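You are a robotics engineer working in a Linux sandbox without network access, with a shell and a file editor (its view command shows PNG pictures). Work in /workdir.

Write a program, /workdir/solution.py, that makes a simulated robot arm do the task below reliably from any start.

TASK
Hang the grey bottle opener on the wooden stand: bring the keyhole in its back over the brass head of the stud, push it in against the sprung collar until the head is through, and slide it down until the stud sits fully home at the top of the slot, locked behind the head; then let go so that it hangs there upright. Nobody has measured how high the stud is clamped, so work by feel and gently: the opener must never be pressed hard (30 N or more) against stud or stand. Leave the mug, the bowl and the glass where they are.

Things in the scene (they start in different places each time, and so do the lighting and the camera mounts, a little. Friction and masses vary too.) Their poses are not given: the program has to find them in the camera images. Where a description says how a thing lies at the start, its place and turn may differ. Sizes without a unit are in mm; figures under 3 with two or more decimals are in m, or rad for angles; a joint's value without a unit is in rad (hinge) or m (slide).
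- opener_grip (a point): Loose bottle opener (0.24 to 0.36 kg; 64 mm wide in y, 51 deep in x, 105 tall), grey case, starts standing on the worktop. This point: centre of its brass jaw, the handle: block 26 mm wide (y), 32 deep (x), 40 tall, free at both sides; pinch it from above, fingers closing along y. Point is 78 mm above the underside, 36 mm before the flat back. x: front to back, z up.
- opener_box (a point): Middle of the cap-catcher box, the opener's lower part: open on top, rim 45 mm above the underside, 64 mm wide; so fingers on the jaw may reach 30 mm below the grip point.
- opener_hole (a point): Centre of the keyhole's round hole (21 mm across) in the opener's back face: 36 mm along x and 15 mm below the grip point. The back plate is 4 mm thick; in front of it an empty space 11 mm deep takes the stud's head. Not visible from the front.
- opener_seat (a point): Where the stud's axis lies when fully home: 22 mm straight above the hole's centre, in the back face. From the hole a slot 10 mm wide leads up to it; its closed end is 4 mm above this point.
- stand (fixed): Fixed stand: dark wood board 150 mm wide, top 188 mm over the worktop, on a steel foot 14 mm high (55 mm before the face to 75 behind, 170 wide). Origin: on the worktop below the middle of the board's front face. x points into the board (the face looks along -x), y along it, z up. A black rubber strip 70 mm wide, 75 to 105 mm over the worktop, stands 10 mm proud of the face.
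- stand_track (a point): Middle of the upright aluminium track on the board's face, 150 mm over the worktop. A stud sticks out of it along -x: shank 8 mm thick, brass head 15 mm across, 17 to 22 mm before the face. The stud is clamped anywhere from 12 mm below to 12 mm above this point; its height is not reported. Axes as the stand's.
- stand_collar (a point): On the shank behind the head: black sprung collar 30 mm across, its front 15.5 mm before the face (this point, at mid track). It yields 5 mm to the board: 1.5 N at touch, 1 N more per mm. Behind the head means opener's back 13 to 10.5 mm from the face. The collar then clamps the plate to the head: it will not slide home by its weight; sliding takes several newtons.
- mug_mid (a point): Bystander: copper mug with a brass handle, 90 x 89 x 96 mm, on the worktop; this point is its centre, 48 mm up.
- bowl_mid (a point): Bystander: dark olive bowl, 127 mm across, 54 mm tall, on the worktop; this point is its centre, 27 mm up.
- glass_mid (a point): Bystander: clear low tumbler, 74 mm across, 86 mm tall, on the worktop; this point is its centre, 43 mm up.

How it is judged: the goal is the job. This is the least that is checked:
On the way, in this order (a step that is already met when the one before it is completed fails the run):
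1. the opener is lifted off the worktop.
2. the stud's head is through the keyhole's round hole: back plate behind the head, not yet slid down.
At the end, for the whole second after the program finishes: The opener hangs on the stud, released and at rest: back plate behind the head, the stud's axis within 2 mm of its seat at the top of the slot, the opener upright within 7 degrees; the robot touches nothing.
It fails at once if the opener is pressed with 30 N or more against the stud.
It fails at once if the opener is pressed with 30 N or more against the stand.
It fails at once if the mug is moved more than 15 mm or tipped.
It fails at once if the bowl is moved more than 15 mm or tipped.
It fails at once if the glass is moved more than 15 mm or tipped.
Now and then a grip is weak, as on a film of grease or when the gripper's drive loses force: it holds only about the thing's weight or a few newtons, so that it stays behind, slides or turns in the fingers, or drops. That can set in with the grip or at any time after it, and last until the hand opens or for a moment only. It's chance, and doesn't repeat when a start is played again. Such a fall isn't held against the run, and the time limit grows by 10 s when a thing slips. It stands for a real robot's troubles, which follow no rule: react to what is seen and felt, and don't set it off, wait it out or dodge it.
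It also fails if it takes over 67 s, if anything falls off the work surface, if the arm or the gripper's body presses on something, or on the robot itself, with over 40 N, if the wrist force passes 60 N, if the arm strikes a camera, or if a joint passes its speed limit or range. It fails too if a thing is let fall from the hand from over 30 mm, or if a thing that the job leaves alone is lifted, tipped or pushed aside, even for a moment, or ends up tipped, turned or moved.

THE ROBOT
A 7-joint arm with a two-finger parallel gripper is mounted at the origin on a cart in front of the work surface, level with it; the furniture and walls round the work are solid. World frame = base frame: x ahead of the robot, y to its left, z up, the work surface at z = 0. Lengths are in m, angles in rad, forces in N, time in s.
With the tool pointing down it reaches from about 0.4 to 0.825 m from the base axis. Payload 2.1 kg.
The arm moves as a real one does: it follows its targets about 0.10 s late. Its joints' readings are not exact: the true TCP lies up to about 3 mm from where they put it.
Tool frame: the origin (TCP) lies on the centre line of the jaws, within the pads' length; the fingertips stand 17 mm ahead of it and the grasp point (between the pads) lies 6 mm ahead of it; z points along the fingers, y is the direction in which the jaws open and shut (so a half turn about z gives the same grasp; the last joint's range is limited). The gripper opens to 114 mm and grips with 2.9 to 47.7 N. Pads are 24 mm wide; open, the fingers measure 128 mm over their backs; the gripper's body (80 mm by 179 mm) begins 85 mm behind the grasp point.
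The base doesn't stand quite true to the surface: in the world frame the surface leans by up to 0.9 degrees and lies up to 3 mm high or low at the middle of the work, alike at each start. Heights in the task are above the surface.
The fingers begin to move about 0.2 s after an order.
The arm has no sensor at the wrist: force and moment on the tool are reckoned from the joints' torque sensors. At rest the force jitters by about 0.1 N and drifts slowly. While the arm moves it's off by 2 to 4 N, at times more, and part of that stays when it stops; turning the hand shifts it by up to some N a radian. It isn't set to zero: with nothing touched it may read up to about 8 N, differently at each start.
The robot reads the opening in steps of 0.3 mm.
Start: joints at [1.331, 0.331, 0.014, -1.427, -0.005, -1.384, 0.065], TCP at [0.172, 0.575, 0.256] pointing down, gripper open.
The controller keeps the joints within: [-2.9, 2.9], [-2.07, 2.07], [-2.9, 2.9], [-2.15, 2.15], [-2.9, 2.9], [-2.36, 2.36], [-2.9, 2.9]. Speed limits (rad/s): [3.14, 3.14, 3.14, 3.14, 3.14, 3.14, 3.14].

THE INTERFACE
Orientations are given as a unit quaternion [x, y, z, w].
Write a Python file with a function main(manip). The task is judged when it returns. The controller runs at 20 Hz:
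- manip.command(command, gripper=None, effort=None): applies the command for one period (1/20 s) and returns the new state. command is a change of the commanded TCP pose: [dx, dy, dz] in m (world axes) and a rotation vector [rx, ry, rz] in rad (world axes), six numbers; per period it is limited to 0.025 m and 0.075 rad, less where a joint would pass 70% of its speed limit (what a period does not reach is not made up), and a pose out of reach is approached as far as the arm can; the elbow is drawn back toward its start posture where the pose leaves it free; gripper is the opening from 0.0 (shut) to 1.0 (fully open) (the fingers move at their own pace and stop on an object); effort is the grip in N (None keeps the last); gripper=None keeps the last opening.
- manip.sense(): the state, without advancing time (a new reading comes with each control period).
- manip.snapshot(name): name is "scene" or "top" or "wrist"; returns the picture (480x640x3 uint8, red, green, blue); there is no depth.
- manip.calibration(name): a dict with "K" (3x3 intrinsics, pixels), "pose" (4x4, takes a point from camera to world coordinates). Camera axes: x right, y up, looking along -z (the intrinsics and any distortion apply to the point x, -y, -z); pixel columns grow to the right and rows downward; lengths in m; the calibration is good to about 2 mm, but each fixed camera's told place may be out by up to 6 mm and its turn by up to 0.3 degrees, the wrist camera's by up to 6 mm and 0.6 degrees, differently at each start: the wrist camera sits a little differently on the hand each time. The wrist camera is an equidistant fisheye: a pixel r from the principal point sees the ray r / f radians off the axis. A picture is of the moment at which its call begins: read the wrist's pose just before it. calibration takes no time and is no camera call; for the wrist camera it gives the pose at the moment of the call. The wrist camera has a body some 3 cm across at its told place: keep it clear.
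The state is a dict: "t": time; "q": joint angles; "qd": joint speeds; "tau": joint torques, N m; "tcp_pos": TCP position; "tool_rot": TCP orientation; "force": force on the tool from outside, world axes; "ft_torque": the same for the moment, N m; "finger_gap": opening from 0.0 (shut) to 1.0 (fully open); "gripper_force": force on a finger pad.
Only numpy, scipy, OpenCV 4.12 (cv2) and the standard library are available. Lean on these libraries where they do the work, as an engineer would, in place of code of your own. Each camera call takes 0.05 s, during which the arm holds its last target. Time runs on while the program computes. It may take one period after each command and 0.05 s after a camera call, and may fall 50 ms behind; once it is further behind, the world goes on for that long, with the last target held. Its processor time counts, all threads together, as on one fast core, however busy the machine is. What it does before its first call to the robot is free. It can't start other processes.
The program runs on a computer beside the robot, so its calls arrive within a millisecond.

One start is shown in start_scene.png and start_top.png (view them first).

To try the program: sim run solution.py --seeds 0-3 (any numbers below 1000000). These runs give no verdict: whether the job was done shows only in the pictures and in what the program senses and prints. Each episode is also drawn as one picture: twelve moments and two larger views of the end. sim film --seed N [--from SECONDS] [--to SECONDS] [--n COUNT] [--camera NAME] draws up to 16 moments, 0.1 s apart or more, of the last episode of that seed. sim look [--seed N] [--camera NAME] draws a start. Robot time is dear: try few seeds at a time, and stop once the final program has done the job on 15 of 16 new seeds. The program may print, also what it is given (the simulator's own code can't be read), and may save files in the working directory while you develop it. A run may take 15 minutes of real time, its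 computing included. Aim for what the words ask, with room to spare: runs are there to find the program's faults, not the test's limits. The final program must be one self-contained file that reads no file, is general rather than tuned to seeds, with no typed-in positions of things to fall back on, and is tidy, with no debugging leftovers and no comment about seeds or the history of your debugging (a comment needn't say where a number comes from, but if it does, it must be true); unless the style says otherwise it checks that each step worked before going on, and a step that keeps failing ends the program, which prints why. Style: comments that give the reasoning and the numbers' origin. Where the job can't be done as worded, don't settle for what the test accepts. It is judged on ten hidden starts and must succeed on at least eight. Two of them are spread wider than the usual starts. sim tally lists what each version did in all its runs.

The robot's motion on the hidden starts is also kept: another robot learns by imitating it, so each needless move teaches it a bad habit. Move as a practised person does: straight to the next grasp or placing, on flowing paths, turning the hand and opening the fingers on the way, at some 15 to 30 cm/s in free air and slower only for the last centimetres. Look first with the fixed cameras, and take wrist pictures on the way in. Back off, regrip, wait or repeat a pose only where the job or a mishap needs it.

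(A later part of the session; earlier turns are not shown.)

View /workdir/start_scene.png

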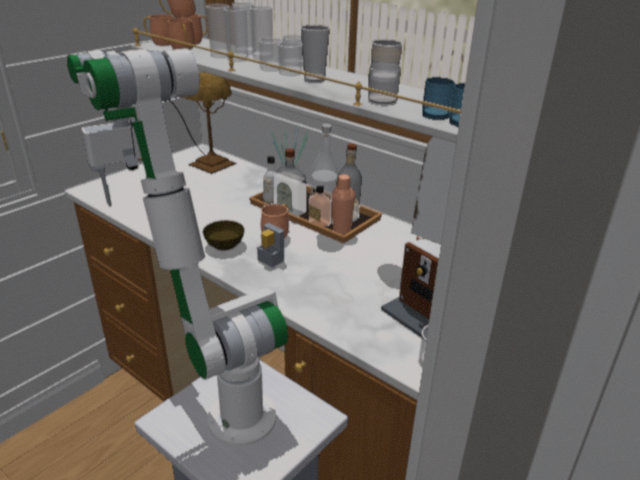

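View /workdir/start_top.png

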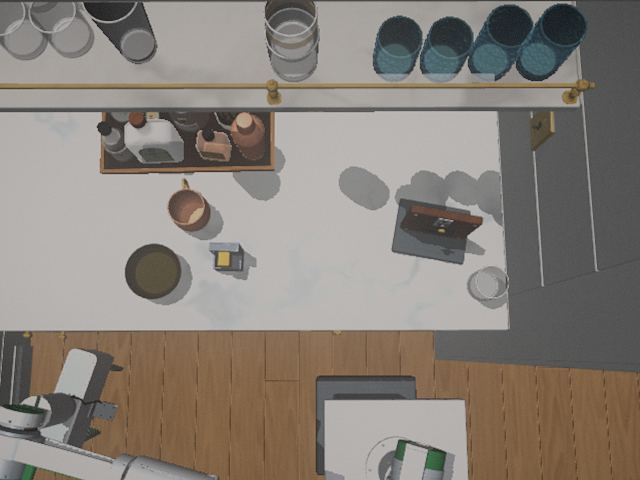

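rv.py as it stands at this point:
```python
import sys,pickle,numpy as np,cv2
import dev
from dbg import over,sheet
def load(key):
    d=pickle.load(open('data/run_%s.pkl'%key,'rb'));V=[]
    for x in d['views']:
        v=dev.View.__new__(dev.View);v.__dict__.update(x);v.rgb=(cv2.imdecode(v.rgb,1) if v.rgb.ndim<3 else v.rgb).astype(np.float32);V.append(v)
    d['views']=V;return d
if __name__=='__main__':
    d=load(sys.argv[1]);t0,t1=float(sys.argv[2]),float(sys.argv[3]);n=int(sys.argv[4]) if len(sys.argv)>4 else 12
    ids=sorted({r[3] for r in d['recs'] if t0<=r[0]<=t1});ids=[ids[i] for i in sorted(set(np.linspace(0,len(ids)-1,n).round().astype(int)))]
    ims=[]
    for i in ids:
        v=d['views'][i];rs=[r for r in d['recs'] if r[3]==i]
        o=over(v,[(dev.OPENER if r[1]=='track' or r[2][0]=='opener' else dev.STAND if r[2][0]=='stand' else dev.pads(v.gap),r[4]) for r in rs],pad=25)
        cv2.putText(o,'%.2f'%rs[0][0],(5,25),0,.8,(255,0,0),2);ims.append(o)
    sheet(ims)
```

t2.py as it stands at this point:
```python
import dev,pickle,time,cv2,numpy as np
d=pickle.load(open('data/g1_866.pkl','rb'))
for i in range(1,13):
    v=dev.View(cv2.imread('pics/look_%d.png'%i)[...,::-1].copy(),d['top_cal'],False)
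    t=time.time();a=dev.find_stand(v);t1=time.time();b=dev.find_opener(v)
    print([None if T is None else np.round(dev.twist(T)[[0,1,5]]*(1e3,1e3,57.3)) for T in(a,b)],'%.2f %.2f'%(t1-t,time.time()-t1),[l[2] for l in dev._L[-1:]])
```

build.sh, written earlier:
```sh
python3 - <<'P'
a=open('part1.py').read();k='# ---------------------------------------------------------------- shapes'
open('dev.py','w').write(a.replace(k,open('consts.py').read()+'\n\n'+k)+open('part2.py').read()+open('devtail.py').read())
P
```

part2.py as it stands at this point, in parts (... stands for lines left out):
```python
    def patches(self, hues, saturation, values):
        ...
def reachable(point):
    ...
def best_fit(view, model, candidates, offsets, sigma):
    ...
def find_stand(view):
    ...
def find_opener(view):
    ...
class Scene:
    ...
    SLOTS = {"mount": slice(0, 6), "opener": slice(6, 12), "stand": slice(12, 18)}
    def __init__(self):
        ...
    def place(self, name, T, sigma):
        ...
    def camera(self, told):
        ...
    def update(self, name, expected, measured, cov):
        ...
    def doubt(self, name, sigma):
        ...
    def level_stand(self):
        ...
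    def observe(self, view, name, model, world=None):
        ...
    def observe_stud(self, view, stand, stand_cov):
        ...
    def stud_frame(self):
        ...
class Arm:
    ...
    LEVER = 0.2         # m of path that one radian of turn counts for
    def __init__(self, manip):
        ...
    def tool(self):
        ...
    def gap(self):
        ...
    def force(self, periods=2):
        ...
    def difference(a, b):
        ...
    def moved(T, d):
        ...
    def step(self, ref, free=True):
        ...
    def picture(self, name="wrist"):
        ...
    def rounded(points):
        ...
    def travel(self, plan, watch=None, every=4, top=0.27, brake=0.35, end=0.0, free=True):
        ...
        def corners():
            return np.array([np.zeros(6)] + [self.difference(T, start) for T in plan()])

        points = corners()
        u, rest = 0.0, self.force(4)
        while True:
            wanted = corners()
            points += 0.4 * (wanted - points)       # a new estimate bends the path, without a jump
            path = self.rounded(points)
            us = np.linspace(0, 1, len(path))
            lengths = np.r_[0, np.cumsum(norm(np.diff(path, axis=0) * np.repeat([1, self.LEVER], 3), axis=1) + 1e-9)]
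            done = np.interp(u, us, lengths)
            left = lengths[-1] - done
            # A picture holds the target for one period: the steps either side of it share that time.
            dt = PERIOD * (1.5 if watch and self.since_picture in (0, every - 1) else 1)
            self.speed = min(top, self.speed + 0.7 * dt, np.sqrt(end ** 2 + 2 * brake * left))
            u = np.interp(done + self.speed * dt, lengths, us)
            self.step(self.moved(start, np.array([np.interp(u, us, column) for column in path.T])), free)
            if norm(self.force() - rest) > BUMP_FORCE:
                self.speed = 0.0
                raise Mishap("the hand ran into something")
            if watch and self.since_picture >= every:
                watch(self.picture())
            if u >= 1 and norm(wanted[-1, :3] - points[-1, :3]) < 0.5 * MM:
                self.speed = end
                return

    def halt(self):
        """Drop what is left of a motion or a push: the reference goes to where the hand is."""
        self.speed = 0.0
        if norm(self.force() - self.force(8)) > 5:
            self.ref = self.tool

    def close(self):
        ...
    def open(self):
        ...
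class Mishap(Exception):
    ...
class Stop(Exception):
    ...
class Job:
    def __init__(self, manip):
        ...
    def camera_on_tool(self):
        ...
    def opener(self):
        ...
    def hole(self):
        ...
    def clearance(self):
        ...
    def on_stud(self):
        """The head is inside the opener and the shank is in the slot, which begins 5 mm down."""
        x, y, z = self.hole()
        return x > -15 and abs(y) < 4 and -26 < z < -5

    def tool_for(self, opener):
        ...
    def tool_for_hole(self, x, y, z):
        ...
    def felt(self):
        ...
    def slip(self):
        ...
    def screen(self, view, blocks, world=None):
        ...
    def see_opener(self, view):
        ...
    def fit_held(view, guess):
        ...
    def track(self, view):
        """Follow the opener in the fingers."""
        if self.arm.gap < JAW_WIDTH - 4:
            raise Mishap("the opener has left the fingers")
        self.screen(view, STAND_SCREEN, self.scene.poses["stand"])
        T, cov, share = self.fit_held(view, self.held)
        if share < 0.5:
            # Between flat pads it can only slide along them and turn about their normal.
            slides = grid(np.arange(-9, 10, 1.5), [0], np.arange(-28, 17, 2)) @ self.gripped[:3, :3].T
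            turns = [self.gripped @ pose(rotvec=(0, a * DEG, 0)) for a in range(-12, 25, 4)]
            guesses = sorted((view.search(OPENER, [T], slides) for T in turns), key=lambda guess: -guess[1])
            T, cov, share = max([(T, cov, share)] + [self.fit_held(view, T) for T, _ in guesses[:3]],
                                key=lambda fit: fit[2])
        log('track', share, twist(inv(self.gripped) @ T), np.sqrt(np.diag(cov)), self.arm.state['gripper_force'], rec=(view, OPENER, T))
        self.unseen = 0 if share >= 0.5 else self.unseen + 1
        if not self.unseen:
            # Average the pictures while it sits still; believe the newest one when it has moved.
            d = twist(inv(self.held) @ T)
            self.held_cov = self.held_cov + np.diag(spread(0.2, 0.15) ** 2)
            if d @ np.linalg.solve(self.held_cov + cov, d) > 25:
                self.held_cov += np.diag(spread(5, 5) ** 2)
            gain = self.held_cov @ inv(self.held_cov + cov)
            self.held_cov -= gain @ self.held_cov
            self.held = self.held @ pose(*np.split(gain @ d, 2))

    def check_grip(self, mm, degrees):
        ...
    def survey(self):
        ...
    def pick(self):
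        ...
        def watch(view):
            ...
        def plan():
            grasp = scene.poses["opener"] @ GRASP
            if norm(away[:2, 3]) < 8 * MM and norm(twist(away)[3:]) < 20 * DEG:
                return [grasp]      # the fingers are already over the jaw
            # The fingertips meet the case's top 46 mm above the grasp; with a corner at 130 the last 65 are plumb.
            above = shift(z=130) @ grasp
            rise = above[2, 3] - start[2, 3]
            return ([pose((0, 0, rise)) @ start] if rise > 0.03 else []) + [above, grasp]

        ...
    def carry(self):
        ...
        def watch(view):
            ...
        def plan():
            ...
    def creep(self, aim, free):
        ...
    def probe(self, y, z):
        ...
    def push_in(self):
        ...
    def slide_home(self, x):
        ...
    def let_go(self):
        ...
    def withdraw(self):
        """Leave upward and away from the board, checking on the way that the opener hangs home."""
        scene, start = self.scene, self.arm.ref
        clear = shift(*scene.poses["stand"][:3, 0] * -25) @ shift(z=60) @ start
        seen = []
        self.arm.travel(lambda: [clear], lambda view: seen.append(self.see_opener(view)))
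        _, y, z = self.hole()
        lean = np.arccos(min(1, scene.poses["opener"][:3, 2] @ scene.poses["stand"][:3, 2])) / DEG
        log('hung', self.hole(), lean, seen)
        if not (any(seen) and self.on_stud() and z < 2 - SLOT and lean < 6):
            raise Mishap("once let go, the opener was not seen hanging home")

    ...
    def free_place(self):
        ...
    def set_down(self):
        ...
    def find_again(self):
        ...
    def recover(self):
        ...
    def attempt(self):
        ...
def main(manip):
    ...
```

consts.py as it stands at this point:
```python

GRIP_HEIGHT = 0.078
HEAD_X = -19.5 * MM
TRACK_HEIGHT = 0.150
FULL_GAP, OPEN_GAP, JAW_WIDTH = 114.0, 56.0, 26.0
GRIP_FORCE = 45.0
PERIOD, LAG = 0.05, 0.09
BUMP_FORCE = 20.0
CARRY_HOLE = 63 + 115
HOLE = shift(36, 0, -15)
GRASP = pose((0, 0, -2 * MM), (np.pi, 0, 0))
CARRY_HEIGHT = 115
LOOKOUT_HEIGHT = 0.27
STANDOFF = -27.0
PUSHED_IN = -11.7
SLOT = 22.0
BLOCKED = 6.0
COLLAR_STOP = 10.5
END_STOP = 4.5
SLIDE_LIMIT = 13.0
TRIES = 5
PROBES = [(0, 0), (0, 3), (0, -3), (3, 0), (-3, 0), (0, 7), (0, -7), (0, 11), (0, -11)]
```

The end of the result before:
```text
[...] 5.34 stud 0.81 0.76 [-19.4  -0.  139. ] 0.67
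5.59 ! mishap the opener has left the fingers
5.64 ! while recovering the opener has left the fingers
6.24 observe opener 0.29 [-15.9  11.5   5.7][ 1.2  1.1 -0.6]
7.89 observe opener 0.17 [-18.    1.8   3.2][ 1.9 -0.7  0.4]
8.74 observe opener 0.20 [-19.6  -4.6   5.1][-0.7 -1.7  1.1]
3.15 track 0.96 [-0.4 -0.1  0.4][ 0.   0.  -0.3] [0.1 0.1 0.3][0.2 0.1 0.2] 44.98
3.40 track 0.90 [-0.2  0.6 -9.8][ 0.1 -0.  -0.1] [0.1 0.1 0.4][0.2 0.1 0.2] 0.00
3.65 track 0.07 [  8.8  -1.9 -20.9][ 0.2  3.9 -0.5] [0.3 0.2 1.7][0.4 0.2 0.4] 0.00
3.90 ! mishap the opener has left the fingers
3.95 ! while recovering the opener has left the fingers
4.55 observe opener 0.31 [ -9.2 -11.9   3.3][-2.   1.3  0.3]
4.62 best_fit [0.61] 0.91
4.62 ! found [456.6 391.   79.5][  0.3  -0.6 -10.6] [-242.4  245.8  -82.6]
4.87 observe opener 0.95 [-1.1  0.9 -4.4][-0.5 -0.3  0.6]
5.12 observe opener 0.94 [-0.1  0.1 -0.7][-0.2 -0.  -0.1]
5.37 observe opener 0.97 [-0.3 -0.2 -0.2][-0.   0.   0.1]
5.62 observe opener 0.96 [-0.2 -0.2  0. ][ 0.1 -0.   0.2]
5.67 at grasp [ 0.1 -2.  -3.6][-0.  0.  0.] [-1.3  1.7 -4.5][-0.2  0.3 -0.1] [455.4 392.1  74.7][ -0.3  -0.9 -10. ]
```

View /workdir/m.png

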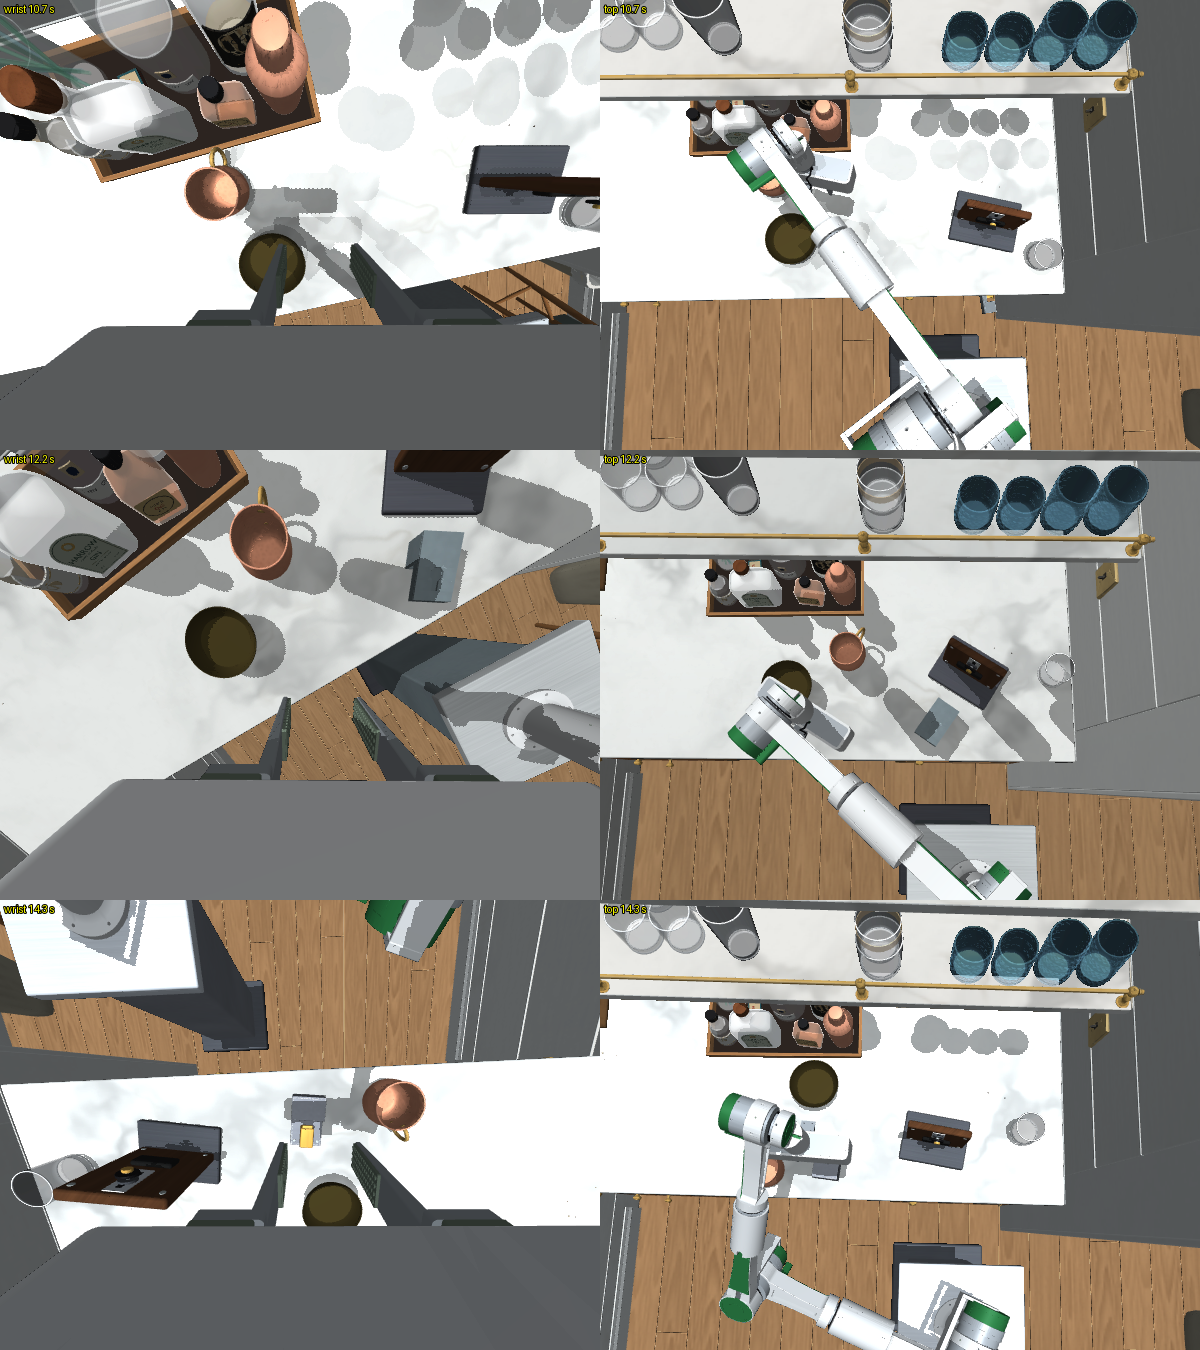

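```bash
cd /workdir; python3 - <<'E'
s=open('part2.py').read()
s=s.replace('''            if norm(away[:2, 3]) < 8 * MM and norm(twist(away)[3:]) < 20 * DEG:
                return [grasp]      # the fingers are already over the jaw
            # The fingertips meet the case's top 46 mm above the grasp; with a corner at 130 the last 65 are plumb.
            above = shift(z=130) @ grasp
            rise = above[2, 3] - start[2, 3]
            return ([pose((0, 0, rise)) @ start] if rise > 0.03 else []) + [above, grasp]
''','''            # The fingers pass the case's top with 6 mm to spare and close in on its front at the end.
            beside, above = grasp @ shift(-4.5, 0, -24), grasp @ shift(-4.5, 0, -130)
            if norm(away[:2, 3]) < 9 * MM and norm(twist(away)[3:]) < 25 * DEG:     # already astride the jaw
                return [beside, grasp] if away[2, 3] < -0.04 else [grasp]
            # The fingertips reach the case's top 52 mm above the grasp; from 77 mm up the way is plumb.
            rise = above[2, 3] - start[2, 3]
            return ([pose((0, 0, rise)) @ start] if rise > 0.03 else []) + [above, beside, grasp]
''')
s=s.replace("range(-12, 25, 4)","range(-12, 33, 4)").replace("np.arange(-28, 17, 2)","np.arange(-34, 9, 2)")
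s=s.replace('''        if self.arm.gap < JAW_WIDTH - 4:
            raise Mishap("the opener has left the fingers")
''','''        self.arm.check_held()
''')
s=s.replace('''            if norm(self.force() - rest) > BUMP_FORCE:
                self.speed = 0.0
''','''            self.check_held()
            if norm(self.force() - rest) > BUMP_FORCE:
''')
s=s.replace('''    def halt(self):''','''    def check_held(self):
        if self.opening == 0 and self.gap < JAW_WIDTH - 4:
            raise Mishap("the opener has left the fingers")

    def halt(self):''')
open('part2.py','w').write(s)
c=open('consts.py').read().replace("GRASP = pose((0, 0, -2 * MM)","GRASP = pose((3.5 * MM, 0, -8 * MM)");open('consts.py','w').write(c)
E
sh build.sh;  mk(){ sed "s/^FAULT = {}/FAULT = $1/" dev.py > fault.py; }; mk "{'0.2006':(2.9,3.0,999),'0.1886':(2.9,6.0,999),'0.1826':(2.9,3.8,999),'0.1762':(2.9,7.7,999)}"; sim run fault.py --seeds 7,11,12,13
```

```text
seed 7: ran (11.69 s, 0.34 s of it while the program computed)
  peaks (forces smoothed over 0.04 s; joint_speed as a share of its limit): {'wrist_N': 13.13, 'joint_speed': 0.26}
  printed:
    The opener hangs on the stud.
    0.2006
    3.00 ! FAULT 2.90
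    9.15 ! stop -21.48 8.23 2.07 -11.75 9.02
    10.15 hung [-14.4  -1.1 -23.4] 0.63 [True, True, True]
seed 11: ran (11.54 s, 0.34 s of it while the program computed)
  peaks (forces smoothed over 0.04 s; joint_speed as a share of its limit): {'wrist_N': 9.36, 'joint_speed': 0.25}
  printed:
    The opener hangs on the stud.
    0.1886
    6.03 ! FAULT 2.90
    9.03 ! stop -22.03 6.00 1.44 -11.40 7.70
    10.03 hung [-13.4  -1.1 -21.6] 1.66 [True, True, False]
seed 12: ran (10.84 s, 0.39 s of it while the program computed)
  peaks (forces smoothed over 0.04 s; joint_speed as a share of its limit): {'wrist_N': 18.75, 'joint_speed': 0.28}
  printed:
    The opener hangs on the stud.
    0.1826
    3.82 ! FAULT 2.90
    8.22 ! stop -20.82 14.01 4.35 -12.21 10.68
    9.22 hung [-13.1  -0.1 -22.5] 1.42 [True, True, True]
seed 13: ran (11.27 s, 0.33 s of it while the program computed)
  peaks (forces smoothed over 0.04 s; joint_speed as a share of its limit): {'wrist_N': 12.44, 'joint_speed': 0.23}
  printed:
    The opener hangs on the stud.
    0.1762
    7.71 ! FAULT 2.90
    8.71 ! stop -21.65 8.46 3.67 -10.83 6.18
    9.71 hung [-12.8  -0.2 -22.2] 0.98 [True, True, True]
seed 7 drawn, picture: /workdir/pics/film_35_7.png
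seed 11 drawn, picture: /workdir/pics/film_35_11.png
seed 12 drawn, picture: /workdir/pics/film_35_12.png
seed 13 drawn, picture: /workdir/pics/film_35_13.png
4 run
```

```bash
cd /workdir; for k in 0.2006 0.1826; do awk '$1>2.5' data/run_$k.txt | grep -v -E "stand|stud" | awk '$2!="creep" || NR%2==0'; done; grep -h "at grasp" data/run_0.1886.txt data/run_0.1762.txt;  python3 rv.py 0.2006 6.5 10.2 12; python3 - <<'E'
import pickle,numpy as np
for k in ['0.2006','0.1826','0.1886','0.1762']:
    d=pickle.load(open('data/run_%s.pkl'%k,'rb'));t=np.array([s[0]['t'] for s in d['steps']]);dt=np.diff(t)
    print([('%.2f'%a,'%.2f'%b) for a,b in zip(t[1:],dt) if b>.105 or .055<b<.095],t[0])
E
```

View /workdir/m.png

```text
2.60 observe opener 0.97 [-0.2  0.1  0.1][-0.1 -0.1  0.1]
2.85 observe opener 0.92 [ 0.1 -0.   0.7][-0.  -0.   0.2]
2.85 at grasp [ 2.3 -1.3 -1.8][0.1 0.1 0.4] [ 3.4  0.2 -3.3][ 0.2  0.2 -0.4] [543.4 358.2  75.9][-0.3 -0.7 -8.6]
3.00 ! FAULT 2.90
3.45 track 0.95 [-0.4 -0.2  0.6][0.1 0.2 0. ] [0.1 0.1 0.3][0.2 0.1 0.2] 2.90
3.70 track 0.96 [ 0.1  0.  -0. ][ 0.   0.2 -0.1] [0.1 0.1 0.3][0.2 0.1 0.2] 2.90
3.95 track 0.71 [ 1.   0.1 -0.5][-0.2  2.8 -0.1] [0.2 0.2 0.4][0.3 0.3 0.2] 2.90
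4.20 track 0.98 [ 0.8  0.1 -0.4][-0.1  3.3 -0.1] [0.1 0.1 0.3][0.2 0.1 0.2] 2.90
4.45 track 0.95 [ 1.8  0.1 -0.9][ 0.   7.7 -0.2] [0.1 0.1 0.4][0.3 0.1 0.2] 2.90
4.75 track 0.83 [ 2.1 -0.2 -1.6][ 0.3  9.8 -0.4] [0.1 0.2 0.5][0.3 0.1 0.2] 3.15
5.00 track 0.88 [ 2.1 -0.1 -1.4][ 0.4  9.9 -0.3] [0.1 0.1 0.4][0.3 0.1 0.2] 3.23
5.25 track 0.89 [ 2.2 -0.  -1.2][ 0.4  9.9 -0.3] [0.1 0.1 0.4][0.3 0.1 0.2] 3.27
5.50 track 0.88 [ 2.1 -0.1 -1.5][ 0.5  9.9 -0.3] [0.1 0.2 0.4][0.3 0.1 0.2] 3.24
5.75 track 0.86 [ 2.1 -0.1 -1.4][ 0.5  9.8 -0.3] [0.1 0.2 0.4][0.3 0.1 0.2] 3.26
6.00 track 0.90 [ 2.1 -0.1 -1.6][ 0.5  9.9 -0.3] [0.1 0.1 0.4][0.3 0.1 0.2] 3.26
6.25 track 0.89 [ 2.1 -0.1 -1.4][ 0.5  9.9 -0.3] [0.1 0.1 0.4][0.3 0.1 0.2] 3.26
6.50 track 0.73 [ 2.1  0.  -1.7][ 0.5  9.7 -0.3] [0.1 0.2 0.5][0.3 0.1 0.2] 3.27
6.75 track 0.74 [ 2.1 -0.1 -1.7][ 0.7  9.7 -0.3] [0.1 0.2 0.5][0.4 0.2 0.2] 3.26
6.85 creep [-26.   0.   0.] [-25.5  -0.3  -0.6] [-0.6 -0.1 -1.6]
7.00 track 0.71 [ 2.1 -0.1 -1.6][ 0.7  9.8 -0.3] [0.1 0.2 0.5][0.4 0.1 0.2] 3.26
7.05 creep [-23.   0.   0.] [-23.2  -0.5  -0.1] [-1.3 -1.2 -1.3]
7.15 creep [-21.   0.   0.] [-22.1  -0.4  -0.1] [-1.6 -1.  -1. ]
7.25 track 0.79 [ 2.2  0.  -1.8][ 0.6  9.6 -0.4] [0.1 0.2 0.5][0.4 0.1 0.2] 3.26
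7.25 creep [-20.   0.   0.] [-20.2  -0.3  -0. ] [-2.  -0.5 -0.6]
7.35 creep [-18.   0.   0.] [-19.3  -0.3  -0.1] [-1.2  0.2 -0.6]
7.50 track 0.71 [ 2.3  0.  -1.9][ 0.8  9.2 -0.5] [0.1 0.2 0.4][0.4 0.2 0.2] 3.26
7.55 creep [-15.   0.   0.] [-15.8  -0.6  -0. ] [-1.9  0.1 -0.5]
7.65 creep [-13.   0.   0.] [-15.6  -1.   -0.6] [-2.6  0.3 -0.1]
7.75 track 0.74 [ 2.1  0.1 -1.4][ 0.6  9.6 -0.3] [0.1 0.2 0.5][0.4 0.1 0.2] 3.08
7.75 creep [-12.   0.   0.] [-14.4  -1.   -1. ] [-3.2  0.6  0.4]
7.85 creep [-10.   0.   0.] [-13.7  -1.   -1.2] [-5.   0.6  0.4]
8.00 track 0.77 [ 1.8  0.1 -1.8][ 0.6  9.  -0.2] [0.1 0.2 0.5][0.3 0.1 0.2] 3.20
8.05 creep [-8.8  0.3 -2.5] [-11.7  -0.9  -1.3] [-7.2 -0.6  0.2]
8.15 creep [-8.8  0.7 -5.1] [-11.5  -0.3  -3.9] [-7.6 -1.  -0.3]
8.25 track 0.76 [ 1.2 -0.  -2.1][ 0.6  8.4 -0.1] [0.1 0.2 0.4][0.3 0.1 0.2] 4.47
8.25 creep [-8.9  0.8 -6.4] [-11.2   0.2  -5.8] [-7.4 -2.3 -0.8]
8.35 creep [-9.1  0.6 -9. ] [-11.3   0.8  -7.9] [-5.9 -2.9  0.4]
8.50 track 0.59 [ 1.6  0.2 -0. ][ 0.3  9.3 -0.2] [0.1 0.2 0.5][0.5 0.1 0.3] 4.82
8.55 creep [ -9.2  -0.2 -12.9] [-11.6   1.1 -11.6] [-6.5 -1.7  1.4]
8.65 creep [ -9.3  -0.9 -15.5] [-11.5   1.1 -13.2] [-9.1 -2.2  2.7]
8.75 track 0.84 [ 0.5  0.1 -1.8][ 0.5  6.7 -0.3] [0.1 0.2 0.4][0.3 0.1 0.2] 6.01
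8.75 creep [ -9.3  -1.2 -16.8] [-11.6   0.6 -15. ] [-9.7 -1.3  2.2]
8.85 creep [ -9.3  -1.5 -19.4] [-11.8   0.1 -17.4] [-7.7  0.3  0.5]
9.00 track 0.52 [ 0.8  0.3 -0.3][ 0.4  7.  -0.5] [0.2 0.2 0.5][0.5 0.2 0.3] 4.89
9.05 creep [ -9.3  -1.2 -21.2] [-11.8  -0.6 -21.1] [-6.7  1.   2. ]
9.15 creep [ -9.2  -0.8 -22.4] [-11.7  -0.6 -21.5] [-9.   1.8  8.2]
9.15 ! stop -21.48 8.23 2.07 -11.75 9.02
9.60 observe opener 0.62 [-2.8 -0.5 -0.9][-0.8 -0.7  0.2]
9.85 observe opener 0.87 [ 0.9  0.2 -0.2][ 0.4 -0.8 -0.2]
10.10 observe opener 0.74 [-0.9 -0.2 -1.4][ 0.2  2.5 -0.3]
10.15 hung [-14.4  -1.1 -23.4] 0.63 [True, True, True]
2.62 observe opener 0.94 [ 0.  -0.   0.8][0.  0.1 0.1]
2.62 at grasp [ 1.8 -0.6 -1.4][0.1 0.2 0.4] [ 1.  -0.7 -6.1][ 0.1 -0.2 -0.3] [375.7 357.5  73.4][ -0.1  -0.9 -22.6]
3.22 track 0.97 [-0.4 -0.1  0.8][ 0.   0.2 -0. ] [0.1 0.1 0.3][0.2 0.1 0.2] 44.98
3.47 track 0.94 [ 0.   0.  -0.3][-0.  -0.1 -0. ] [0.1 0.1 0.3][0.2 0.1 0.2] 44.98
3.72 track 0.95 [ 0.   0.  -0.1][-0.  0. -0.] [0.1 0.1 0.3][0.2 0.1 0.2] 44.98
3.82 ! FAULT 2.90
3.97 track 0.96 [ 1.   0.  -0.7][ 0.1  4.7 -0.3] [0.1 0.1 0.4][0.2 0.1 0.2] 3.06
4.22 track 0.92 [ 1.7 -0.3 -1.8][ 0.7  8.  -0.5] [0.1 0.1 0.4][0.3 0.1 0.2] 3.20
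4.47 track 0.89 [ 1.8 -0.1 -1.6][ 0.6  8.3 -0.5] [0.1 0.1 0.5][0.3 0.1 0.2] 3.28
4.72 track 0.85 [ 1.9 -0.  -1.3][ 0.4  8.4 -0.4] [0.1 0.1 0.4][0.3 0.1 0.2] 3.25
4.97 track 0.90 [ 1.9 -0.  -1.5][ 0.4  8.5 -0.4] [0.1 0.1 0.4][0.3 0.1 0.2] 3.26
5.22 track 0.89 [ 1.9 -0.  -1.6][ 0.5  8.5 -0.4] [0.1 0.1 0.3][0.3 0.1 0.2] 3.27
5.47 track 0.76 [ 2.  -0.  -1.5][ 0.6  8.5 -0.5] [0.1 0.1 0.3][0.3 0.2 0.2] 3.27
5.72 track 0.70 [ 2.  -0.  -1.5][ 0.6  8.3 -0.6] [0.1 0.2 0.3][0.3 0.2 0.2] 3.27
5.87 creep [-25.   0.   0.] [-25.5   0.4  -0.1] [-0.5 -0.4  0.1]
5.97 track 0.70 [ 2.  -0.1 -1.5][ 0.6  8.4 -0.5] [0.1 0.2 0.3][0.3 0.2 0.2] 3.27
5.97 creep [-24.   0.   0.] [-23.7   0.3  -0. ] [-0.1 -0.5  0.4]
6.07 creep [-22.   0.   0.] [-22.7   0.3   0. ] [1.3 1.5 0.7]
6.22 track 0.77 [ 2.1  0.  -1.5][ 0.6  8.  -0.7] [0.1 0.2 0.3][0.3 0.1 0.2] 3.27
6.27 creep [-19.   0.   0.] [-19.4   0.3   0.3] [0.3 0.1 1. ]
6.37 creep [-17.   0.   0.] [-17.7   0.5   0.2] [ 1.1 -0.8 -0.1]
6.47 track 0.75 [ 2.3  0.1 -1.4][ 0.5  7.8 -0.7] [0.1 0.2 0.4][0.3 0.2 0.2] 3.24
6.47 creep [-16.   0.   0.] [-15.8   0.4   0.3] [ 1.9 -0.8 -0. ]
6.57 creep [-14.   0.   0.] [-15.9   0.6  -0.3] [-0.4 -1.7  0.8]
6.72 track 0.76 [ 2.1  0.  -1.4][ 0.6  8.1 -0.7] [0.1 0.2 0.3][0.3 0.1 0.2] 3.09
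6.77 creep [-11.   0.   0.] [-14.2   2.5  -0.9] [-1.4 -1.9  2.4]
6.87 creep [-9.4  0.   0. ] [-12.8   2.4  -1. ] [-2.5 -0.7  2.2]
6.97 track 0.86 [ 1.8  0.2 -1.4][ 0.5  7.3 -0.8] [0.1 0.2 0.3][0.4 0.1 0.2] 3.44
6.97 creep [-8.8  0.   0. ] [-11.7   2.3  -0.7] [-3.6  0.4  2.1]
7.07 creep [-8.8 -1.3 -3.3] [-11.1   1.9  -1.8] [-3.5  2.   3. ]
7.22 track 0.77 [ 0.8 -0.2 -1.6][ 0.3  6.8 -0.4] [0.1 0.2 0.4][0.4 0.1 0.2] 4.80
7.27 creep [-9.1 -2.3 -7.2] [-11.5   0.2  -5.3] [-6.2  0.4  3. ]
7.37 creep [-9.1 -2.3 -9.8] [-11.6  -0.6  -8.7] [-6.9 -0.1  3.8]
7.47 track 0.82 [ 0.1 -0.2 -1.8][-0.2  5.5 -0.3] [0.1 0.2 0.4][0.3 0.1 0.2] 4.91
7.47 creep [ -9.2  -2.1 -11.1] [-12.1  -1.  -10.4] [-5.5 -0.3  3.9]
7.57 creep [ -9.   -1.6 -13.7] [-12.1  -0.6 -12.4] [-5.2 -1.4  4.4]
7.72 track 0.78 [-0.5 -0.6 -2.3][-0.4  4.7 -0.3] [0.1 0.2 0.4][0.3 0.2 0.2] 4.89
7.77 creep [ -8.7  -1.  -17.6] [-12.5  -0.8 -17.3] [-5.3 -0.9  3.3]
7.87 creep [ -8.5  -0.6 -18.8] [-12.1  -0.5 -19.3] [-6.  -0.6  3.9]
7.97 track 0.81 [-0.7 -0.3 -2.3][-0.4  3.9 -0.3] [0.2 0.3 0.4][0.5 0.3 0.2] 5.14
7.97 creep [ -8.4  -0.4 -19.4] [-12.5  -0.4 -20.5] [-5.8 -1.2  4. ]
8.07 creep [ -8.1  -0.2 -20.6] [-12.5  -0.4 -21.1] [-7.1 -1.3  7.2]
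8.22 track 0.85 [-1.3 -0.3 -2.3][-0.4  2.9 -0.3] [0.2 0.2 0.4][0.4 0.3 0.2] 7.90
8.22 ! stop -20.82 14.01 4.35 -12.21 10.68
8.67 observe opener 0.81 [-1.1  0.  -0.3][-0.5 -0.9  0.2]
8.92 observe opener 0.85 [-0.2 -0.1 -0.3][ 0.6  0.4 -0.2]
9.17 observe opener 0.82 [ 0.2  0.1 -0.6][ 0.2  0.4 -0.2]
9.22 hung [-13.1  -0.1 -22.5] 1.42 [True, True, True]
2.53 at grasp [ 1.2 -0.   1.5][0.  0.  0.3] [0.7 3.6 1.2][ 0.3  0.5 -0.1] [358.3 371.9  71.9][-0.7 -0.9 -5.9]
2.61 at grasp [ 1.2 -1.3 -1.4][0.1 0.1 0.4] [-1.4  1.8 -4.5][-0.3  0.3 -0.1] [456.7 392.8  75.1][-0.2 -0.9 -9.4]
[('4.55', '0.15')] 0.15
[] 0.1667
[('6.48', '0.15')] 0.1833
[] 0.1583
```

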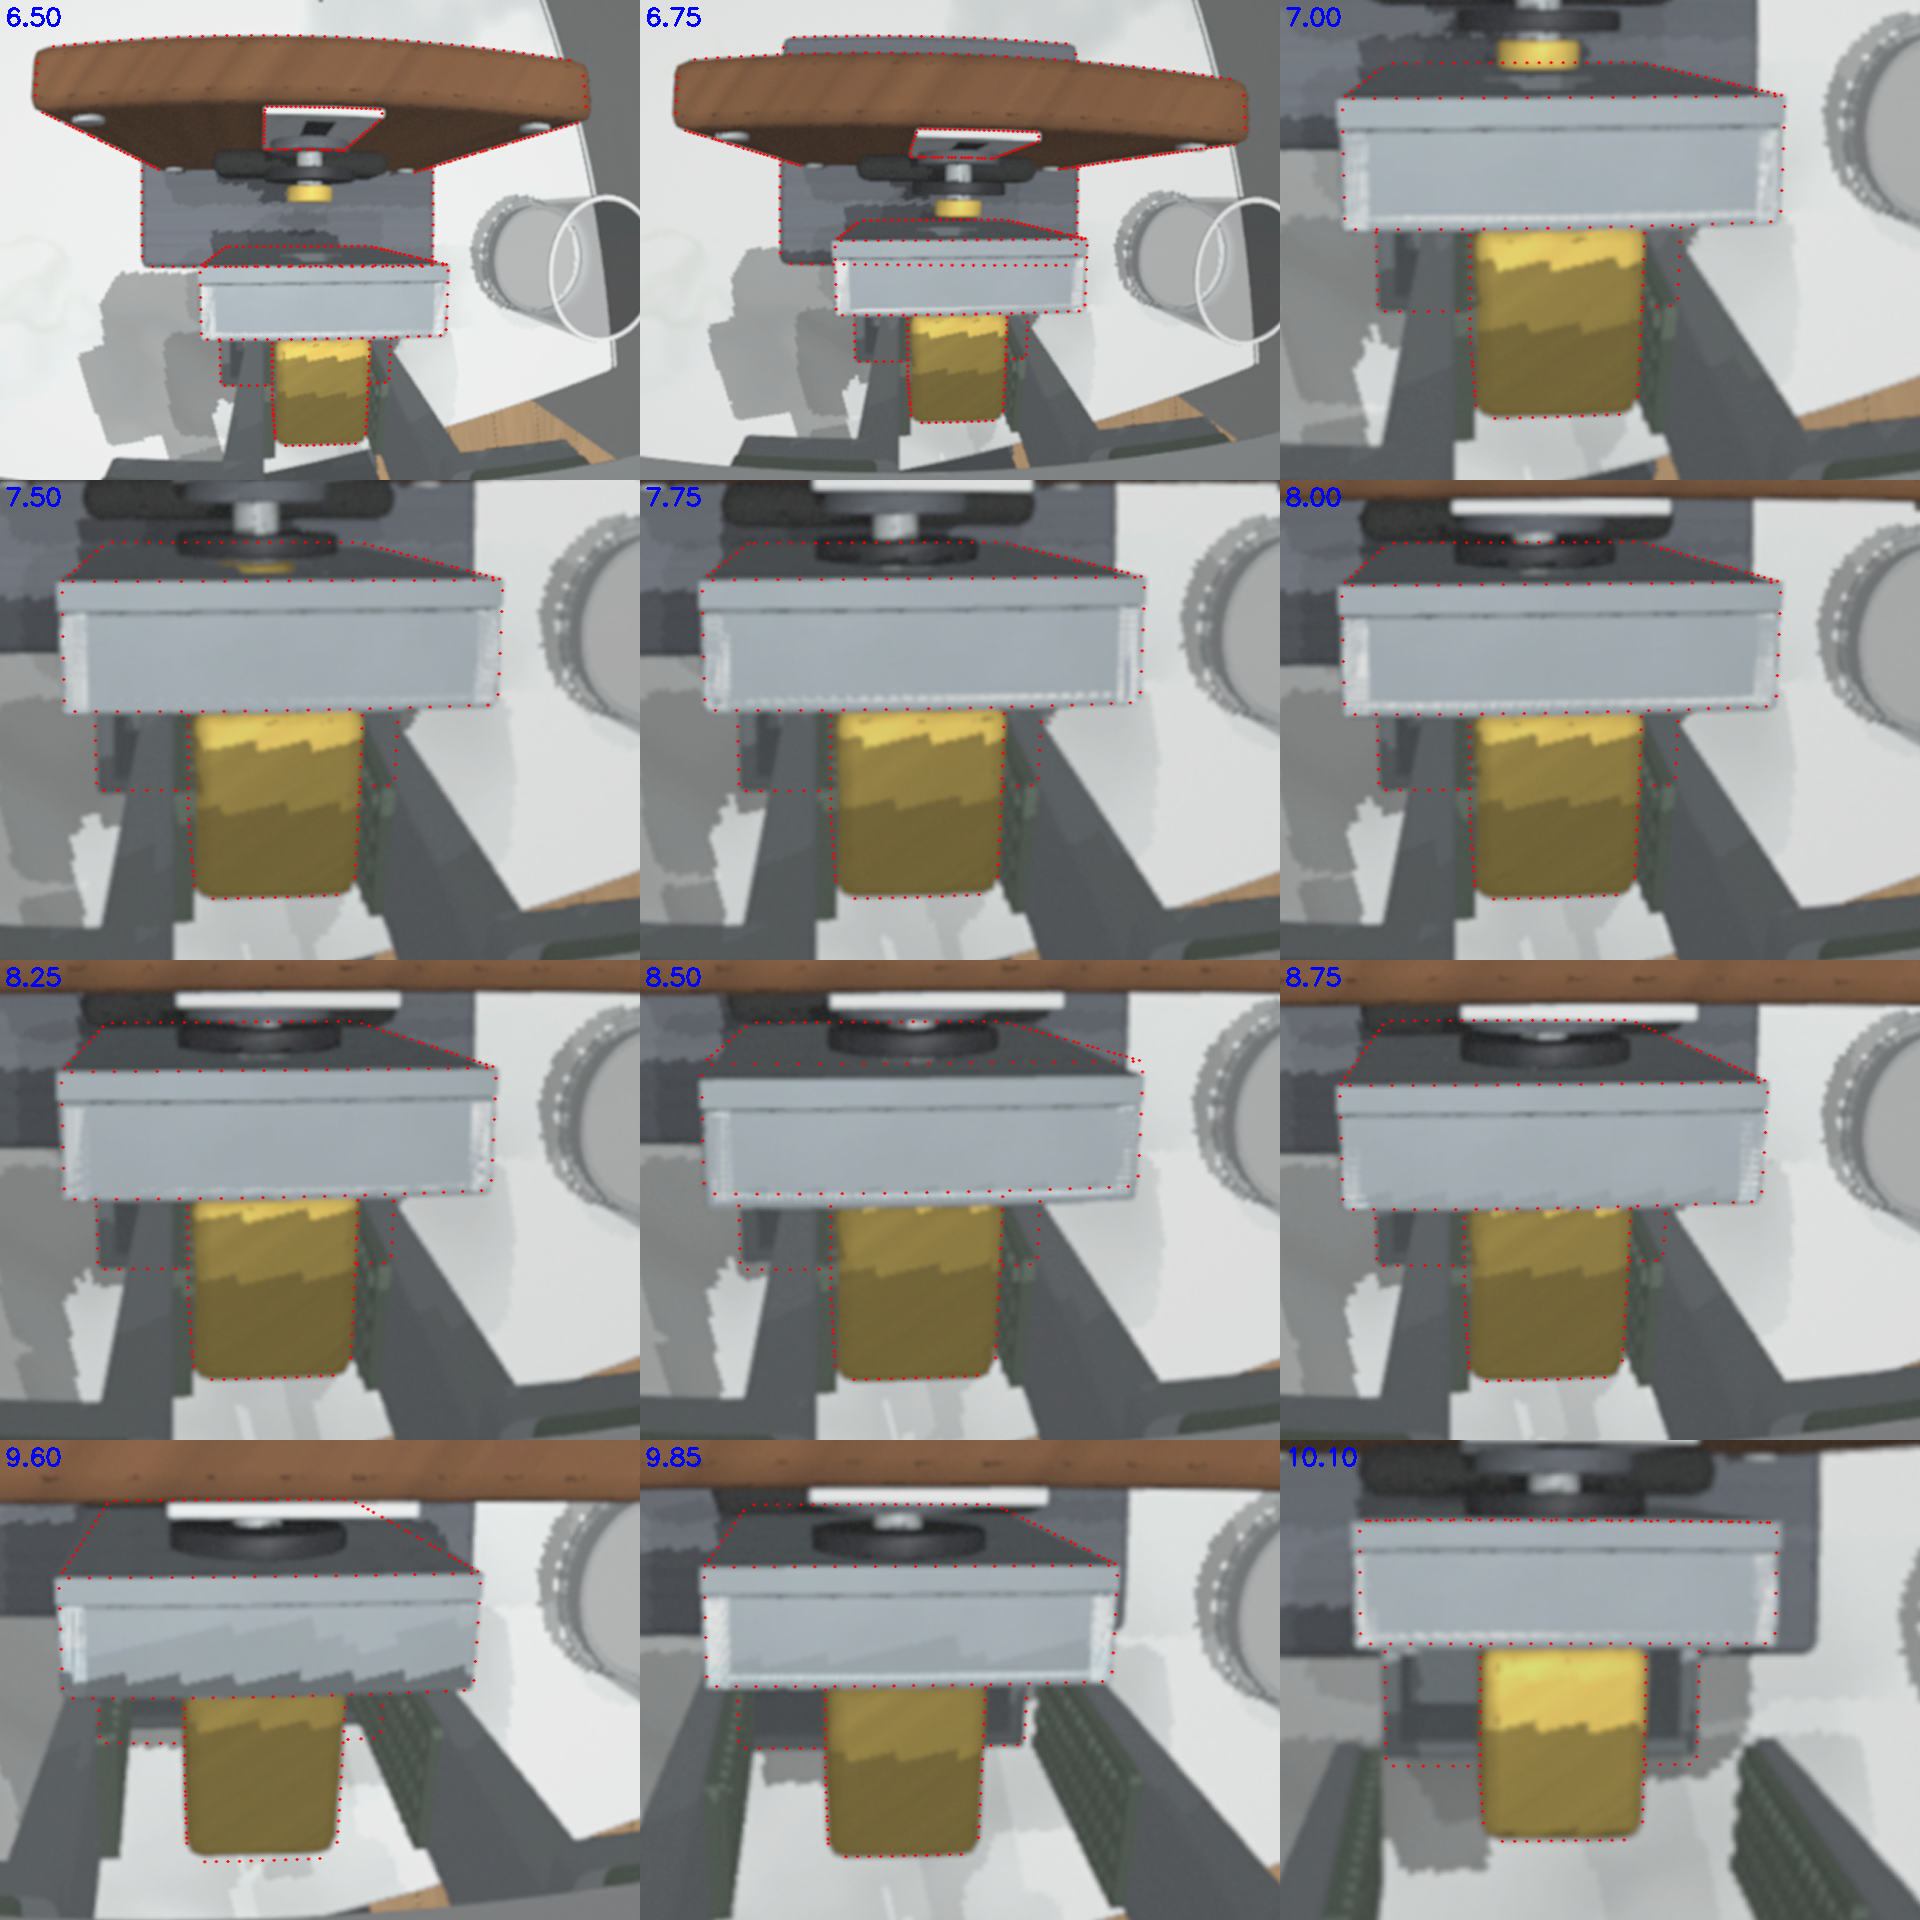

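```bash
cd /workdir; python3 - <<'E'
s=open('part2.py').read()
a=s.index("        T, cov, share = self.fit_held(view, self.held)");b=s.index("        log('track'")
s=s[:a]+'''        T, cov, share = self.fit_held(view, self.held)
        # Between flat pads it can only slide along them and turn about their normal: search near, then far.
        for enough, around, turns, forward, up, keep in (
                (0.7, self.held, range(-4, 5, 2), np.arange(-3, 3.1, 0.75), np.arange(-6, 4, 1.5), 1),
                (0.55, self.gripped, range(-12, 33, 4), np.arange(-9, 10, 1.5), np.arange(-34, 9, 2), 3)):
            if share < enough:
                slides = grid(forward, [0], up) @ around[:3, :3].T
                guesses = [view.search(OPENER, [around @ pose(rotvec=(0, a * DEG, 0))], slides) for a in turns]
                fits = [self.fit_held(view, guess) for guess, _ in sorted(guesses, key=lambda g: -g[1])[:keep]]
                T, cov, share = max([(T, cov, share)] + fits, key=lambda fit: fit[2])
'''+s[b:]
s=s.replace("share >= 0.5 else self.unseen","share >= 0.55 else self.unseen")
s=s.replace("return x > -15 and abs(y) < 4 and -26 < z < -5","return x > -16.5 and abs(y) < 4 and -27 < z < -5").replace("z < 2 - SLOT and lean < 6","z < 3 - SLOT and lean < 6")
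open('part2.py','w').write(s)
E
sh build.sh; python3 t2.py; rm data/run_*; sim run dev.py --seeds 100-111 | grep -v -E "drawn|printed"; for f in data/run_*.txt; do echo $f $(grep track $f | tail -1) blocked $(grep -c blocked $f) minshare $(grep track $f | awk '{print $3}' | sort | head -1); done
```

```text
[array([565., -75.,  -7.]), array([486., 141.,   4.])] 0.03 0.07 [([0.72], np.float64(0.7974683544303798))]
[array([605., -69.,   5.]), array([531., 155.,  -3.])] 0.04 0.22 [([0.73, 0.34], np.float64(0.8625))]
[array([626.,  15., -24.]), array([401., 211.,  20.])] 0.08 0.14 [([0.72], np.float64(0.9027777777777778))]
[array([542., -35.,  -8.]), array([444., 309.,   8.])] 0.12 0.13 [([0.75], np.float64(0.8333333333333334))]
[array([565.,  79.,   3.]), array([470., 305., -22.])] 0.06 0.12 [([0.66], np.float64(0.7763157894736842))]
[array([517., -30., -12.]), array([568., 397.,  -8.])] 0.05 0.08 [([0.77], np.float64(0.8588235294117647))]
[array([520., -12.,  -6.]), array([439., 253., -10.])] 0.04 0.13 [([0.75, 0.35], np.float64(0.7894736842105263))]
[array([564., -15.,   9.]), array([525., 289.,  -0.])] 0.09 0.11 [([0.77], np.float64(0.7804878048780488))]
[array([636., -61., -30.]), array([533., 217.,  17.])] 0.08 0.24 [([0.65, 0.33], np.float64(0.7283950617283951))]
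[array([516.,  18., -32.]), array([352., 381.,  -7.])] 0.07 0.21 [([0.71, 0.34], np.float64(0.7763157894736842))]
[array([467., 102., -11.]), array([394., 378., -24.])] 0.06 0.22 [([0.69, 0.42], np.float64(0.7746478873239436))]
[array([631.,  62., -25.]), array([482., 397.,  -9.])] 0.06 0.13 [([0.7], np.float64(0.654320987654321))]
seed 100: ran (11.28 s, 0.28 s of it while the program computed)
  peaks (forces smoothed over 0.04 s; joint_speed as a share of its limit): {'wrist_N': 14.82, 'joint_speed': 0.27}
    Mishap: the fingers closed to 56 mm, not on the jaw
    The opener hangs on the stud.
    0.1940
    3.23 ! mishap the fingers closed to 56 mm, not on the jaw
    3.27 ! found [473.2 152.   77.1][-0.1 -1.  21.9] [-16.  225.6 -83.7]
    8.78 ! stop -20.35 8.87 3.51 -11.90 8.98
    9.78 hung [-14.4  -0.3 -21.5] 0.33 [True, True, True]
seed 101: ran (11.91 s, 0.31 s of it while the program computed)
  peaks (forces smoothed over 0.04 s; joint_speed as a share of its limit): {'wrist_N': 10.57, 'joint_speed': 0.31}
    The opener hangs on the stud.
    0.2013
    9.36 ! stop -22.16 9.56 4.37 -11.38 5.31
    10.36 hung [-13.   -1.1 -22.3] 1.31 [True, True, True]
seed 102: ran (11.45 s, 0.35 s of it while the program computed)
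  peaks (forces smoothed over 0.04 s; joint_speed as a share of its limit): {'wrist_N': 9.38, 'joint_speed': 0.22}
    The opener hangs on the stud.
    0.1842
    8.88 ! stop -22.36 8.59 3.39 -11.09 5.86
    9.88 hung [-12.9   0.4 -22.1] 1.23 [True, True, True]
seed 103: ran (11.32 s, 0.28 s of it while the program computed)
  peaks (forces smoothed over 0.04 s; joint_speed as a share of its limit): {'wrist_N': 12.73, 'joint_speed': 0.21}
    The opener hangs on the stud.
    0.1772
    8.81 ! stop -22.68 8.54 2.88 -10.84 7.18
    9.81 hung [-12.8  -0.3 -21.7] 0.74 [True, True, True]
seed 104: ran (11.12 s, 0.28 s of it while the program computed)
  peaks (forces smoothed over 0.04 s; joint_speed as a share of its limit): {'wrist_N': 10.04, 'joint_speed': 0.27}
    The opener hangs on the stud.
    0.1694
    8.63 ! stop -22.29 7.63 2.87 -11.20 6.85
    9.63 hung [-13.   -1.1 -22.2] 1.54 [True, True, True]
seed 105: ran (10.63 s, 0.28 s of it while the program computed)
  peaks (forces smoothed over 0.04 s; joint_speed as a share of its limit): {'wrist_N': 12.7, 'joint_speed': 0.23}
    The opener hangs on the stud.
    0.2066
    8.13 ! stop -21.48 9.21 3.03 -11.13 9.77
    9.13 hung [-13.3  -0.3 -22.1] 1.09 [True, True, True]
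seed 106: ran (10.92 s, 0.32 s of it while the program computed)
  peaks (forces smoothed over 0.04 s; joint_speed as a share of its limit): {'wrist_N': 9.35, 'joint_speed': 0.22}
    The opener hangs on the stud.
    0.1665
    8.41 ! stop -21.95 5.98 0.96 -10.84 4.80
    9.41 hung [-12.5  -0.3 -22.2] 1.10 [True, True, True]
seed 107: ran (11.3 s, 0.4 s of it while the program computed)
  peaks (forces smoothed over 0.04 s; joint_speed as a share of its limit): {'wrist_N': 10.29, 'joint_speed': 0.24}
    The opener hangs on the stud.
    0.1691
    8.70 ! stop -21.48 8.17 2.92 -11.07 6.49
    9.70 hung [-13.    0.3 -22.6] 1.23 [True, True, True]
seed 108: ran (11.17 s, 0.57 s of it while the program computed)
  peaks (forces smoothed over 0.04 s; joint_speed as a share of its limit): {'wrist_N': 9.89, 'joint_speed': 0.22}
    The opener hangs on the stud.
    0.1786
    8.67 ! stop -22.43 7.10 2.20 -10.92 6.31
    9.67 hung [-12.6  -1.  -22.1] 1.67 [True, True, True]
seed 109: ran (11.24 s, 0.39 s of it while the program computed)
  peaks (forces smoothed over 0.04 s; joint_speed as a share of its limit): {'wrist_N': 9.49, 'joint_speed': 0.39}
    The opener hangs on the stud.
    0.1944
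    8.61 ! stop -22.33 9.54 4.37 -11.28 5.71
    9.61 hung [-12.9   0.8 -22.4] 2.00 [True, True, True]
seed 110: ran (10.95 s, 0.35 s of it while the program computed)
  peaks (forces smoothed over 0.04 s; joint_speed as a share of its limit): {'wrist_N': 9.62, 'joint_speed': 0.22}
    The opener hangs on the stud.
    0.1818
    8.46 ! stop -22.16 9.09 3.32 -11.07 7.50
    9.46 hung [-12.5  -1.5 -21.9] 2.82 [True, True, True]
seed 111: ran (11.59 s, 0.29 s of it while the program computed)
  peaks (forces smoothed over 0.04 s; joint_speed as a share of its limit): {'wrist_N': 10.92, 'joint_speed': 0.24}
    The opener hangs on the stud.
    0.1774
    9.05 ! stop -22.34 9.56 1.55 -11.10 7.07
    10.05 hung [-13.    0.1 -22.5] 0.82 [True, True, True]
12 run
data/run_0.1665.txt 8.26 track 0.90 [ 0.9 0.1 -1.2][ 0.2 2.1 -0.3] [0.3 0.2 0.4][0.4 0.4 0.2] 45.00 blocked 0 minshare 0.82
data/run_0.1691.txt 8.55 track 0.97 [-0. 0. 0.1][-0.1 -0.9 -0.1] [0.3 0.3 0.4][0.5 0.3 0.3] 44.99 blocked 0 minshare 0.77
data/run_0.1694.txt 8.48 track 0.90 [-0.2 0.1 -0.1][ 0. -0.5 -0.1] [0.2 0.2 0.3][0.5 0.3 0.3] 44.97 blocked 0 minshare 0.84
data/run_0.1772.txt 8.81 track 0.99 [-0.6 -0.1 0.1][-0.1 -0.4 0. ] [0.3 0.3 0.4][0.5 0.4 0.3] 44.99 blocked 0 minshare 0.79
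data/run_0.1774.txt 8.95 track 0.94 [-0.2 0. 0.1][-0. -0.3 -0. ] [0.2 0.2 0.3][0.5 0.3 0.3] 44.99 blocked 0 minshare 0.83
data/run_0.1786.txt 8.67 track 0.96 [-0.1 -0. -0.1][-0. -1. -0.1] [0.3 0.3 0.4][0.5 0.3 0.3] 44.99 blocked 0 minshare 0.85
data/run_0.1818.txt 8.31 track 0.90 [-0. 0.2 0.2][ 0.1 -1. -0.2] [0.4 0.3 0.4][0.5 0.4 0.3] 44.99 blocked 0 minshare 0.83
data/run_0.1842.txt 8.73 track 0.88 [-0.2 -0.1 0.3][-0.2 -0.4 0.1] [0.2 0.2 0.4][0.5 0.3 0.3] 45.00 blocked 0 minshare 0.77
data/run_0.1940.txt 8.62 track 0.90 [-0.3 -0.1 0.2][-0.1 -0.4 0. ] [0.2 0.2 0.4][0.5 0.3 0.3] 44.89 blocked 0 minshare 0.87
data/run_0.1944.txt 8.46 track 0.97 [-0.1 0. -0.2][ 0. -0.6 -0.1] [0.3 0.3 0.4][0.5 0.3 0.3] 44.86 blocked 0 minshare 0.73
data/run_0.2013.txt 9.26 track 0.98 [-0.1 0.1 0.2][ 0.1 -0.8 -0.1] [0.2 0.2 0.3][0.5 0.3 0.3] 45.00 blocked 0 minshare 0.89
data/run_0.2066.txt 8.03 track 0.97 [-0.1 0.1 0.2][ 0.1 -1.3 -0. ] [0.2 0.2 0.3][0.5 0.3 0.2] 45.00 blocked 0 minshare 0.75
```

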